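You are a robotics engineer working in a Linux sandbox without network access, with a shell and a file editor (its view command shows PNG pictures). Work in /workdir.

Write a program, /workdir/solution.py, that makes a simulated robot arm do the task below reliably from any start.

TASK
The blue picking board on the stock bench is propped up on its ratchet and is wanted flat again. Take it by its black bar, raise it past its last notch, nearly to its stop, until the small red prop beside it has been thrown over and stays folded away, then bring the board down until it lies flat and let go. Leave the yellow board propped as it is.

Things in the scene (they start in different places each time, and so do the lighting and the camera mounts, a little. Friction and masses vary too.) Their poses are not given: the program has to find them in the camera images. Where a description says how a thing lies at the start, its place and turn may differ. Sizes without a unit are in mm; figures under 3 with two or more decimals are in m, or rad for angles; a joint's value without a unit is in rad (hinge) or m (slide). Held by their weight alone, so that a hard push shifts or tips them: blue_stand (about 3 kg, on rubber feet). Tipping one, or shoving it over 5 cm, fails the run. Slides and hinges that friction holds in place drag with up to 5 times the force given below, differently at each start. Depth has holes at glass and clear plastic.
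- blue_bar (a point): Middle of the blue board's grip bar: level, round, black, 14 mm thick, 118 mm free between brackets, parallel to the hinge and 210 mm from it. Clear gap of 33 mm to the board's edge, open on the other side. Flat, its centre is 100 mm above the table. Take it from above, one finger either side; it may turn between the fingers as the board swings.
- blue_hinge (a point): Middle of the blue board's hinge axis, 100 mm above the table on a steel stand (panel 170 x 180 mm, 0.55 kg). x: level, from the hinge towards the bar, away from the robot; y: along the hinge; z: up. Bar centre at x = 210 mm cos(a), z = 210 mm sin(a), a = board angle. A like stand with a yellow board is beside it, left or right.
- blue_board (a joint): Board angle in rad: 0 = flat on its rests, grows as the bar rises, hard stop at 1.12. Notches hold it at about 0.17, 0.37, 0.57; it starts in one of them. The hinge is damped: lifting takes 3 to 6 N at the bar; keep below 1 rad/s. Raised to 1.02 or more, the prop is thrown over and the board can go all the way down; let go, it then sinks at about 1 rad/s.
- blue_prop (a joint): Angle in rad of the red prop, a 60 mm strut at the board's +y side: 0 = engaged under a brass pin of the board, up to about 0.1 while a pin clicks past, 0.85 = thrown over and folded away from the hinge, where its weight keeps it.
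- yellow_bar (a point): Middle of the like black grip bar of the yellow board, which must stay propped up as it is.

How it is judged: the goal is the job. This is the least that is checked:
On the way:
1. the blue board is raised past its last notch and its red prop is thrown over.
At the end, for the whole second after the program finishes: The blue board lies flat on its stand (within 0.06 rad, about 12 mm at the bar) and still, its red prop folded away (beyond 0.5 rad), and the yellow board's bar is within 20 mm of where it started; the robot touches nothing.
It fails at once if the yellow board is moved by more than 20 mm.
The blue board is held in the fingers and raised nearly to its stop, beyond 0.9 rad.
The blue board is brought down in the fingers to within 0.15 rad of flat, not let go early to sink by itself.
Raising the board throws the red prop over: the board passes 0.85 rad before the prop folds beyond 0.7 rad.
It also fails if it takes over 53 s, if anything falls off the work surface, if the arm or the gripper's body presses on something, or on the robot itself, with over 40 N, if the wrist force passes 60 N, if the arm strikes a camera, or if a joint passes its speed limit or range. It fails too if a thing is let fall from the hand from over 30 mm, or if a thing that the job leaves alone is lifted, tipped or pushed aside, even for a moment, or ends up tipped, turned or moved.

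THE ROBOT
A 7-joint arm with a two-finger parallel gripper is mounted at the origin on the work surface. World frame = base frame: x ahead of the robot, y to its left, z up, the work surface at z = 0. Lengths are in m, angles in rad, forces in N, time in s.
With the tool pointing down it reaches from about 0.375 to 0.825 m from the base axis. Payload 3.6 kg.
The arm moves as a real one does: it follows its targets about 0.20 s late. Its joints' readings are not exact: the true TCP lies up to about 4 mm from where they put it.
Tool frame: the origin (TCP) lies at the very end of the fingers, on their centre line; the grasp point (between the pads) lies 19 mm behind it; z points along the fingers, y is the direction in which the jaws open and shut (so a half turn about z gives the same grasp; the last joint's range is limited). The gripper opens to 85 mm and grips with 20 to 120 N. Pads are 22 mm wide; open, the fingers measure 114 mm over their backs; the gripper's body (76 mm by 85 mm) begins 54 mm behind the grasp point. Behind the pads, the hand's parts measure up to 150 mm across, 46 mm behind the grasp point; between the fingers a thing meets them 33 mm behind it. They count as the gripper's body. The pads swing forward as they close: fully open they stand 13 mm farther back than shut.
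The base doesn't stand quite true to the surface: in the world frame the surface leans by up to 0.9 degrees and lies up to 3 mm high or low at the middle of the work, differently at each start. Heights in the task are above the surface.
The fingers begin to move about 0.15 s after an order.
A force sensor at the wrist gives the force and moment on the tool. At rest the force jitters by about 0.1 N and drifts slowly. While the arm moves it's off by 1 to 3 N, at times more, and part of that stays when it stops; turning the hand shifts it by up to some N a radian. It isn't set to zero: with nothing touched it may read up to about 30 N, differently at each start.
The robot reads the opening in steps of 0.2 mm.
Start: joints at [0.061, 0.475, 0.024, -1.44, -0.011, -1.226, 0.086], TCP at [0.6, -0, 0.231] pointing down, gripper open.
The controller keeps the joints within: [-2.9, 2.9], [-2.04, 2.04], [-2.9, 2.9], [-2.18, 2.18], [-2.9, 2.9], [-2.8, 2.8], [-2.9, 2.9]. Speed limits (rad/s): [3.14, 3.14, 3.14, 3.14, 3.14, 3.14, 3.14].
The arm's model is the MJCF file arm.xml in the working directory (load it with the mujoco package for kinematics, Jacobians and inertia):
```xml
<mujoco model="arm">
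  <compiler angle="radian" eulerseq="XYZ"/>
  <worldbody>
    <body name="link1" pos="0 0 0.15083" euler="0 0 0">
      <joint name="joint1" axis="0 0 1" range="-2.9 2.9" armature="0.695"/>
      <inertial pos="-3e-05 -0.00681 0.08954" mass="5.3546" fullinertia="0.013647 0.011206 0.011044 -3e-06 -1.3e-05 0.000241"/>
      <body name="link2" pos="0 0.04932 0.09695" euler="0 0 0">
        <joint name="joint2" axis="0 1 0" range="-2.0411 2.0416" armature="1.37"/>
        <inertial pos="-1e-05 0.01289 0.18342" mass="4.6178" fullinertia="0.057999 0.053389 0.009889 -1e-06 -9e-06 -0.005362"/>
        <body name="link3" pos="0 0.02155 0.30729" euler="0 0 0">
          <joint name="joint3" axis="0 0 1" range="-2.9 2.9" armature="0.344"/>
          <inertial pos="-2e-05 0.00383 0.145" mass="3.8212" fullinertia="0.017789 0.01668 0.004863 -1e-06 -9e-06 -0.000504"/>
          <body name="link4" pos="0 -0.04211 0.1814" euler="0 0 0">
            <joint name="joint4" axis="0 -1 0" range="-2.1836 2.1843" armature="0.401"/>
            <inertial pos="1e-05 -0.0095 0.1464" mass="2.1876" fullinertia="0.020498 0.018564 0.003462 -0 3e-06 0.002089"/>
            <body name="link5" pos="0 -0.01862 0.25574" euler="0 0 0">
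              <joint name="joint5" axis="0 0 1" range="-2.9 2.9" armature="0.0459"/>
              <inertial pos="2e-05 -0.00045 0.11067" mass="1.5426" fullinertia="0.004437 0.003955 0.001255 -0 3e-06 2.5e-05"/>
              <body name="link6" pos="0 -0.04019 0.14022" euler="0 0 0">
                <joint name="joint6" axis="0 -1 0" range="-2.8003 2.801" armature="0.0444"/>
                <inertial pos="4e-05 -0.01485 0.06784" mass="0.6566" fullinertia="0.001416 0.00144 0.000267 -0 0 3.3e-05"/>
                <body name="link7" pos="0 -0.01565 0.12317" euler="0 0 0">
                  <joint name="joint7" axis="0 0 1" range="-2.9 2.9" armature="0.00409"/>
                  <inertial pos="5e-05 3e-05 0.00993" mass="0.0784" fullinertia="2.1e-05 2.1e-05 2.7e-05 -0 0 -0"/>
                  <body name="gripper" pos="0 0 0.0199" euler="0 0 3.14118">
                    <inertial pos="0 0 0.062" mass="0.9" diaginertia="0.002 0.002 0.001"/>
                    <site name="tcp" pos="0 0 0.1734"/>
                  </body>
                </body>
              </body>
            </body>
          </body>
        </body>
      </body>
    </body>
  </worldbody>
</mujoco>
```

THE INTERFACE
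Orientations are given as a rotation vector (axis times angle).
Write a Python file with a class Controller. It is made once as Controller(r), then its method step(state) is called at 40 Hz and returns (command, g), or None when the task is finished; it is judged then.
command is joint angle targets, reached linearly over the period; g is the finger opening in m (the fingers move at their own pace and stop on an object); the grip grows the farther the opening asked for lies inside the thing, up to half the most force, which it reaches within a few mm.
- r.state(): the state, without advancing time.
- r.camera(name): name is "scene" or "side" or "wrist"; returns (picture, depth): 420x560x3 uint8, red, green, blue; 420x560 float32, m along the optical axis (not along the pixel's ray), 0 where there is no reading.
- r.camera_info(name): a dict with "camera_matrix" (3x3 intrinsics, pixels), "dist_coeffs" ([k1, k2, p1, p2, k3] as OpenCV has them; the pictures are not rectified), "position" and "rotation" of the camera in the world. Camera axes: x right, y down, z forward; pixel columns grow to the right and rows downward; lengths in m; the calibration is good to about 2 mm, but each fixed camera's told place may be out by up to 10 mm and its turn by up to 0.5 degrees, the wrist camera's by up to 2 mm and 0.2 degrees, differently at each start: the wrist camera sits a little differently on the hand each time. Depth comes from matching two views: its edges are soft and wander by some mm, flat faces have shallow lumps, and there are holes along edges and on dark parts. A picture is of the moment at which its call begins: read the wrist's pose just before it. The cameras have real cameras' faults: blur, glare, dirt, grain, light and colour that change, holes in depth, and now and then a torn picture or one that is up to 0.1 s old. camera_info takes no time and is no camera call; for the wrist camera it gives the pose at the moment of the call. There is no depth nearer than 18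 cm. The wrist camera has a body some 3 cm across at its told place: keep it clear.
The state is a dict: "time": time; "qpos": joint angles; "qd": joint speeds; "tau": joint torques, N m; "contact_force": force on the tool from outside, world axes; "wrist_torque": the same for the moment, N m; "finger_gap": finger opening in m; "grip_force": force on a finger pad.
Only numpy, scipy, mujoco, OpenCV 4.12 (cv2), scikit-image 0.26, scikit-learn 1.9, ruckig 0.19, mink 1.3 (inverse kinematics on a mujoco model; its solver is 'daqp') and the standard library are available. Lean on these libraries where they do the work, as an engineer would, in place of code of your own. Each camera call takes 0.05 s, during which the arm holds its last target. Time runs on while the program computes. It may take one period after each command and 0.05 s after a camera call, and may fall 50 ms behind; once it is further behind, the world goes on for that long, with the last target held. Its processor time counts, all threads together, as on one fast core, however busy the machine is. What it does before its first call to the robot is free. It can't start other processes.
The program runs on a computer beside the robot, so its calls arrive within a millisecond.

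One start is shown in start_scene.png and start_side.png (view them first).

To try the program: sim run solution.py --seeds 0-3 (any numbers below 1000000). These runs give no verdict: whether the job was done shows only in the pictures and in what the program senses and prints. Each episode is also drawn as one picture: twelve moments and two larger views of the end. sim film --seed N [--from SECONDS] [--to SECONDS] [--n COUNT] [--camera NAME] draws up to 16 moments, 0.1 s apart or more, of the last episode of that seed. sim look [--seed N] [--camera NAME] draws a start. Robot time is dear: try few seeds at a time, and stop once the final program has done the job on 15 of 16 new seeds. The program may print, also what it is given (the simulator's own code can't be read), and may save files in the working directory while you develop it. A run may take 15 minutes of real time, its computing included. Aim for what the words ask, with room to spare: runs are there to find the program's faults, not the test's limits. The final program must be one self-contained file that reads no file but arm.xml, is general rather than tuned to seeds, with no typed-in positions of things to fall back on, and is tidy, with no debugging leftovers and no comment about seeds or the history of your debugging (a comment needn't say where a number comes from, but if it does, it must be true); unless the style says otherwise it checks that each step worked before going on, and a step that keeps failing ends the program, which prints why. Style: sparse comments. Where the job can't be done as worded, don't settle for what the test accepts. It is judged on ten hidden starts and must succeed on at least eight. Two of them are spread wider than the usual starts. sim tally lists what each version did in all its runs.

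View /workdir/start_scene.png

View /workdir/start_side.png

```bash
cd /workdir; ls -la; sim --help; sim run --help; sim look --help; nproc
```

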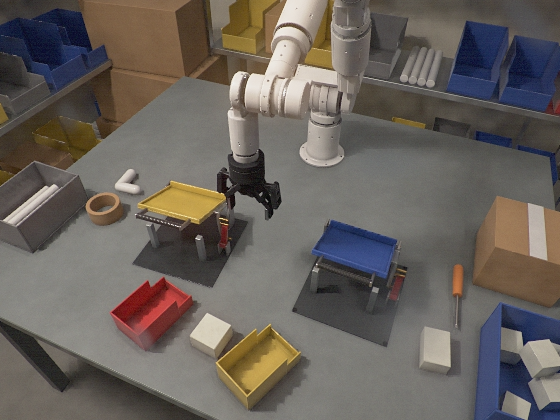

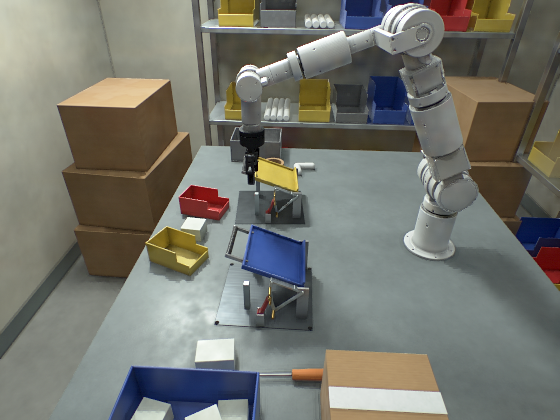

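```text
total 676
drwxr-xr-x  3 agent agent   4096 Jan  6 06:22 .
drwxr-xr-x 23 root  root    4096 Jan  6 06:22 ..
-rw-r--r--  1 agent agent   2422 Jan  1  1970 arm.xml
drwxr-xr-x  2 agent agent   4096 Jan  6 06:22 pics
-rw-r--r--  1 agent agent 376304 Jan  1  1970 start_scene.png
-rw-r--r--  1 agent agent 298804 Jan  1  1970 start_side.png
usage: sim [-h] {run,look,film,tally} ...

positional arguments:
  {run,look,film,tally}

options:
  -h, --help            show this help message and exit
usage: sim run [-h] [--seeds SEEDS] [--film] program

positional arguments:
  program

options:
  -h, --help     show this help message and exit
  --seeds SEEDS
  --film
usage: sim look [-h] [--seed SEED] [--camera CAMERA]

options:
  -h, --help       show this help message and exit
  --seed SEED
  --camera CAMERA
4
```

```bash
cd /workdir; mkdir -p dev; cat > dev/cap.py <<'E'
import numpy as np, pickle, time
class Controller:
    def __init__(s,r):
        s.r=r
    def step(s,st):
        d={'st':st}
        for c in ('scene','side','wrist'):
            i=s.r.camera_info(c); d[c]=(i,)+tuple(s.r.camera(c))
        pickle.dump(d,open('/workdir/dev/cap_%d.pkl'%(time.time()*1000),'wb'))
        print(st); print({c:d[c][0] for c in ('scene','side','wrist')})
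        return None
E
sim run dev/cap.py --seeds 0-5 | cut -c1-400 | head -70; ls dev pics
```

```text
seed 0: ran (1.45 s)
  peaks (forces smoothed over 0.04 s; joint_speed as a share of its limit): {'wrist_N': 0.22, 'joint_speed': 0.0}
  printed:
    {'time': 0.0, 'qpos': array([ 0.06432847,  0.47924735,  0.02647633, -1.44042641, -0.00822437,
           -1.22571133,  0.08617965]), 'qd': array([ 0.00491227, -0.0008651 , -0.0013763 ,  0.00121135,  0.00086773,
            0.00242608,  0.00013275]), 'tau': array([ -0.58389983, -36.89276228,  -2.33222066,  18.96966067,
            -1.20762223,   0.1448953 ,   0.06011542]), 'contact_force': array([  6.38538405,  12.26520104, -20.54373218]), 'wrist_torque': array([ 0.22010702, -0.16401513, -0.0311006 ]), 'grip_force': 0.0, 'finger_gap': 0.08533}
    {'scene': {'camera_matrix': array([[405.22416667,   0.        , 279.68083333],
           [  0.        , 405.04916667, 214.365     ],
           [  0.        ,   0.        ,   1.        ]]), 'dist_coeffs': array([-7.390e-03, -5.318e-02, -5.800e-04,  2.000e-05,  3.621e-02]), 'position': array([1.16553812, 0.31620362, 0.94710138]), 'rotation': array([-1.44019967, -2.15276281,  0.82451101])}, 'side': {'camera_matrix': array([[372.05875 ,   0.      , 277.77625 ],
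           [  0.      , 372.05875 , 208.594375],
           [  0.      ,   0.      ,   1.      ]]), 'dist_coeffs': array([0., 0., 0., 0., 0.]), 'position': array([0.46410243, 1.00557857, 0.78736634]), 'rotation': array([-0.10205597,  2.74711172, -1.49416604])}, 'wrist': {'camera_matrix': array([[528.9375,   0.    , 290.6125],
           [  0.    , 528.9375, 209.0625],
           [  0.    ,   0.    ,   1.    ]]), 'dist_coeffs': array([0.0327, 0.    , 0.    , 0.    , 0.    ]), 'position': array([ 0.67163785, -0.01702186,  0.37198331]), 'rotation': array([ 2.07285445, -2.06379914, -0.30181348])}}
seed 1: ran (1.45 s)
  peaks (forces smoothed over 0.04 s; joint_speed as a share of its limit): {'wrist_N': 0.18, 'joint_speed': 0.0}
  printed:
    {'time': 0.0, 'qpos': array([ 0.05987166,  0.47918728,  0.02649404, -1.44378854, -0.00821822,
           -1.22747853,  0.08539638]), 'qd': array([-0.0015121 , -0.00100157,  0.00165807,  0.00246343,  0.00115094,
            0.00143529,  0.0008706 ]), 'tau': array([ -0.31723821, -36.26627128,  -2.20171853,  13.81951127,
            -1.13970635,   0.17318929,   0.05913576]), 'contact_force': array([  1.8244175 , -11.69812653,  -5.29762358]), 'wrist_torque': array([-0.03276351,  0.06808866, -0.1754554 ]), 'grip_force': 0.0, 'finger_gap': 0.08533}
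    {'scene': {'camera_matrix': array([[405.22416667,   0.        , 279.68083333],
           [  0.        , 405.04916667, 214.365     ],
           [  0.        ,   0.        ,   1.        ]]), 'dist_coeffs': array([-7.390e-03, -5.318e-02, -5.800e-04,  2.000e-05,  3.621e-02]), 'position': array([1.18092986, 0.30459199, 0.89151035]), 'rotation': array([-1.46840227, -2.09990271,  0.84133278])}, 'side': {'camera_matrix': array([[372.05875 ,   0.      , 277.77625 ],
           [  0.      , 372.05875 , 208.594375],
           [  0.      ,   0.      ,   1.      ]]), 'dist_coeffs': array([0., 0., 0., 0., 0.]), 'position': array([0.47340999, 1.02668301, 0.79113518]), 'rotation': array([-0.04404069,  2.74002141, -1.49384331])}, 'wrist': {'camera_matrix': array([[528.9375,   0.    , 290.6125],
           [  0.    , 528.9375, 209.0625],
           [  0.    ,   0.    ,   1.    ]]), 'dist_coeffs': array([0.0327, 0.    , 0.    , 0.    , 0.    ]), 'position': array([ 0.67020684, -0.02005097,  0.37040239]), 'rotation': array([ 2.06615868, -2.06475453, -0.30691659])}}
seed 2: ran (1.45 s)
  peaks (forces smoothed over 0.04 s; joint_speed as a share of its limit): {'wrist_N': 0.17, 'joint_speed': 0.0}
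  printed:
    {'time': 0.0, 'qpos': array([ 0.06453426,  0.47555143,  0.0264812 , -1.44381988, -0.00823014,
           -1.22411863,  0.08625332]), 'qd': array([-4.95840673e-03, -3.16225729e-05, -2.39718822e-03, -1.70760529e-03,
           -1.92771117e-03,  5.24862508e-04,  4.27215146e-04]), 'tau': array([-5.10975782e-01, -4.83943826e+01, -2.42637429e+00,  1.37046190e+01,
           -1.18993044e+00,  4.40873257e-02, -1.04582409e-02]), 'contact_force': array([ -0.47748578,  -4.45331362, -17.63150013]), 'wrist_torque': array([ 0.30605109, -0.02759011, -0.00242333]), 'grip_force': 0.0, 'finger_gap': 0.08533}
    {'scene': {'camera_matrix': array([[405.22416667,   0.        , 279.68083333],
           [  0.        , 405.04916667, 214.365     ],
           [  0.        ,   0.        ,   1.        ]]), 'dist_coeffs': array([-7.390e-03, -5.318e-02, -5.800e-04,  2.000e-05,  3.621e-02]), 'position': array([1.1808638 , 0.32384212, 0.92822404]), 'rotation': array([-1.45206073, -2.15219347,  0.85137487])}, 'side': {'camera_matrix': array([[372.05875 ,   0.      , 277.77625 ],
           [  0.      , 372.05875 , 208.594375],
           [  0.      ,   0.      ,   1.      ]]), 'dist_coeffs': array([0., 0., 0., 0., 0.]), 'position': array([0.45880364, 1.02390839, 0.82349493]), 'rotation': array([-0.09637213,  2.74032971, -1.45863643])}, 'wrist': {'camera_matrix': array([[528.9375,   0.    , 290.6125],
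           [  0.    , 528.9375, 209.0625],
           [  0.    ,   0.    ,   1.    ]]), 'dist_coeffs': array([0.0327, 0.    , 0.    , 0.    , 0.    ]), 'position': array([ 0.67038989, -0.0169136 ,  0.37306799]), 'rotation': array([ 2.07421611, -2.06461498, -0.3001144 ])}}
seed 3: ran (1.45 s)
  peaks (forces smoothed over 0.04 s; joint_speed as a share of its limit): {'wrist_N': 0.01, 'joint_speed': 0.0}
  printed:
    {'time': 0.0, 'qpos': array([ 0.05942893,  0.47555376,  0.02650059, -1.44041944, -0.00812339,
           -1.22403372,  0.08433104]), 'qd': array([ 2.09544883e-04,  5.21346918e-04, -3.18876556e-04, -2.77300034e-05,
           -1.85370159e-05, -1.17644605e-03,  6.04845702e-06]), 'tau': array([-2.29303452e-01, -4.89495680e+01, -2.39187305e+00,  1.88182741e+01,
           -1.22419353e+00,  2.25416852e-02,  7.27559535e-02]), 'contact_force': array([ 5.79087031, -0.00826517,  0.57013023]), 'wrist_torque': array([-0.00301081, -0.08120856,  0.00550616]), 'grip_force': 0.0, 'finger_gap': 0.08533}
    {'scene': {'camera_matrix': array([[405.22416667,   0.        , 279.68083333],
           [  0.        , 405.04916667, 214.365     ],
           [  0.        ,   0.        ,   1.        ]]), 'dist_coeffs': array([-7.390e-03, -5.318e-02, -5.800e-04,  2.000e-05,  3.621e-02]), 'position': array([1.16998934, 0.31492895, 0.93456541]), 'rotation': array([-1.47034658, -2.15482595,  0.83981884])}, 'side': {'camera_matrix': array([[372.05875 ,   0.      , 277.77625 ],
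           [  0.      , 372.05875 , 208.594375],
           [  0.      ,   0.      ,   1.      ]]), 'dist_coeffs': array([0., 0., 0., 0., 0.]), 'position': array([0.43174829, 1.03644217, 0.78021939]), 'rotation': array([-0.07252318,  2.70027927, -1.53324077])}, 'wrist': {'camera_matrix': array([[528.9375,   0.    , 290.6125],
           [  0.    , 528.9375, 209.0625],
           [  0.    ,   0.    ,   1.    ]]), 'dist_coeffs': array([0.0327, 0.    , 0.    , 0.    , 0.    ]), 'position': array([ 0.671403  , -0.02016616,  0.37458868]), 'rotation': array([ 2.07321197, -2.07036361, -0.29757424])}}
seed 4: ran (1.45 s)
  peaks (forces smoothed over 0.04 s; joint_speed as a share of its limit): {'wrist_N': 0.17, 'joint_speed': 0.0}
  printed:
    {'time': 0.0, 'qpos': array([ 0.05915933,  0.47919847,  0.02642506, -1.44377637, -0.01135381,
           -1.22651761,  0.08492223]), 'qd': array([-4.12983489e-05, -1.53713557e-03, -8.53465520e-04,  6.75026628e-04,
            5.61029003e-04,  1.02628129e-04, -2.31776256e-04]), 'tau': array([-1.07270440e-02, -3.65068455e+01, -2.44866016e+00,  1.37346919e+01,
           -1.77954346e+00,  2.15426578e-01, -2.62759150e-02]), 'contact_force': array([-14.42920499,  -1.22049238,  -4.35676444]), 'wrist_torque': array([-0.00080174,  0.39176543, -0.07489273]), 'grip_force': 0.0, 'finger_gap': 0.08533}
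    {'scene': {'camera_matrix': array([[405.22416667,   0.        , 279.68083333],
           [  0.        , 405.04916667, 214.365     ],
           [  0.        ,   0.        ,   1.        ]]), 'dist_coeffs': array([-7.390e-03, -5.318e-02, -5.800e-04,  2.000e-05,  3.621e-02]), 'position': array([1.18915498, 0.34526986, 0.92505191]), 'rotation': array([-1.45659878, -2.10432941,  0.87787969])}, 'side': {'camera_matrix': array([[372.05875 ,   0.      , 277.77625 ],
           [  0.      , 372.05875 , 208.594375],
           [  0.      ,   0.      ,   1.      ]]), 'dist_coeffs': array([0., 0., 0., 0., 0.]), 'position': array([0.48614578, 0.99964916, 0.80695992]), 'rotation': array([ 0.03588427, -2.75892524,  1.48792829])}, 'wrist': {'camera_matrix': array([[528.9375,   0.    , 290.6125],
           [  0.    , 528.9375, 209.0625],
           [  0.    ,   0.    ,   1.    ]]), 'dist_coeffs': array([0.0327, 0.    , 0.    , 0.    , 0.    ]), 'position': array([ 0.67049192, -0.02095097,  0.37070849]), 'rotation': array([ 2.06594558, -2.06384069, -0.30246481])}}
dev:
cap.py
cap_1799216569872.pkl
cap_1799216569892.pkl
cap_1799216570142.pkl
cap_1799216570337.pkl
cap_1799216584352.pkl
cap_1799216585346.pkl

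pics:
```

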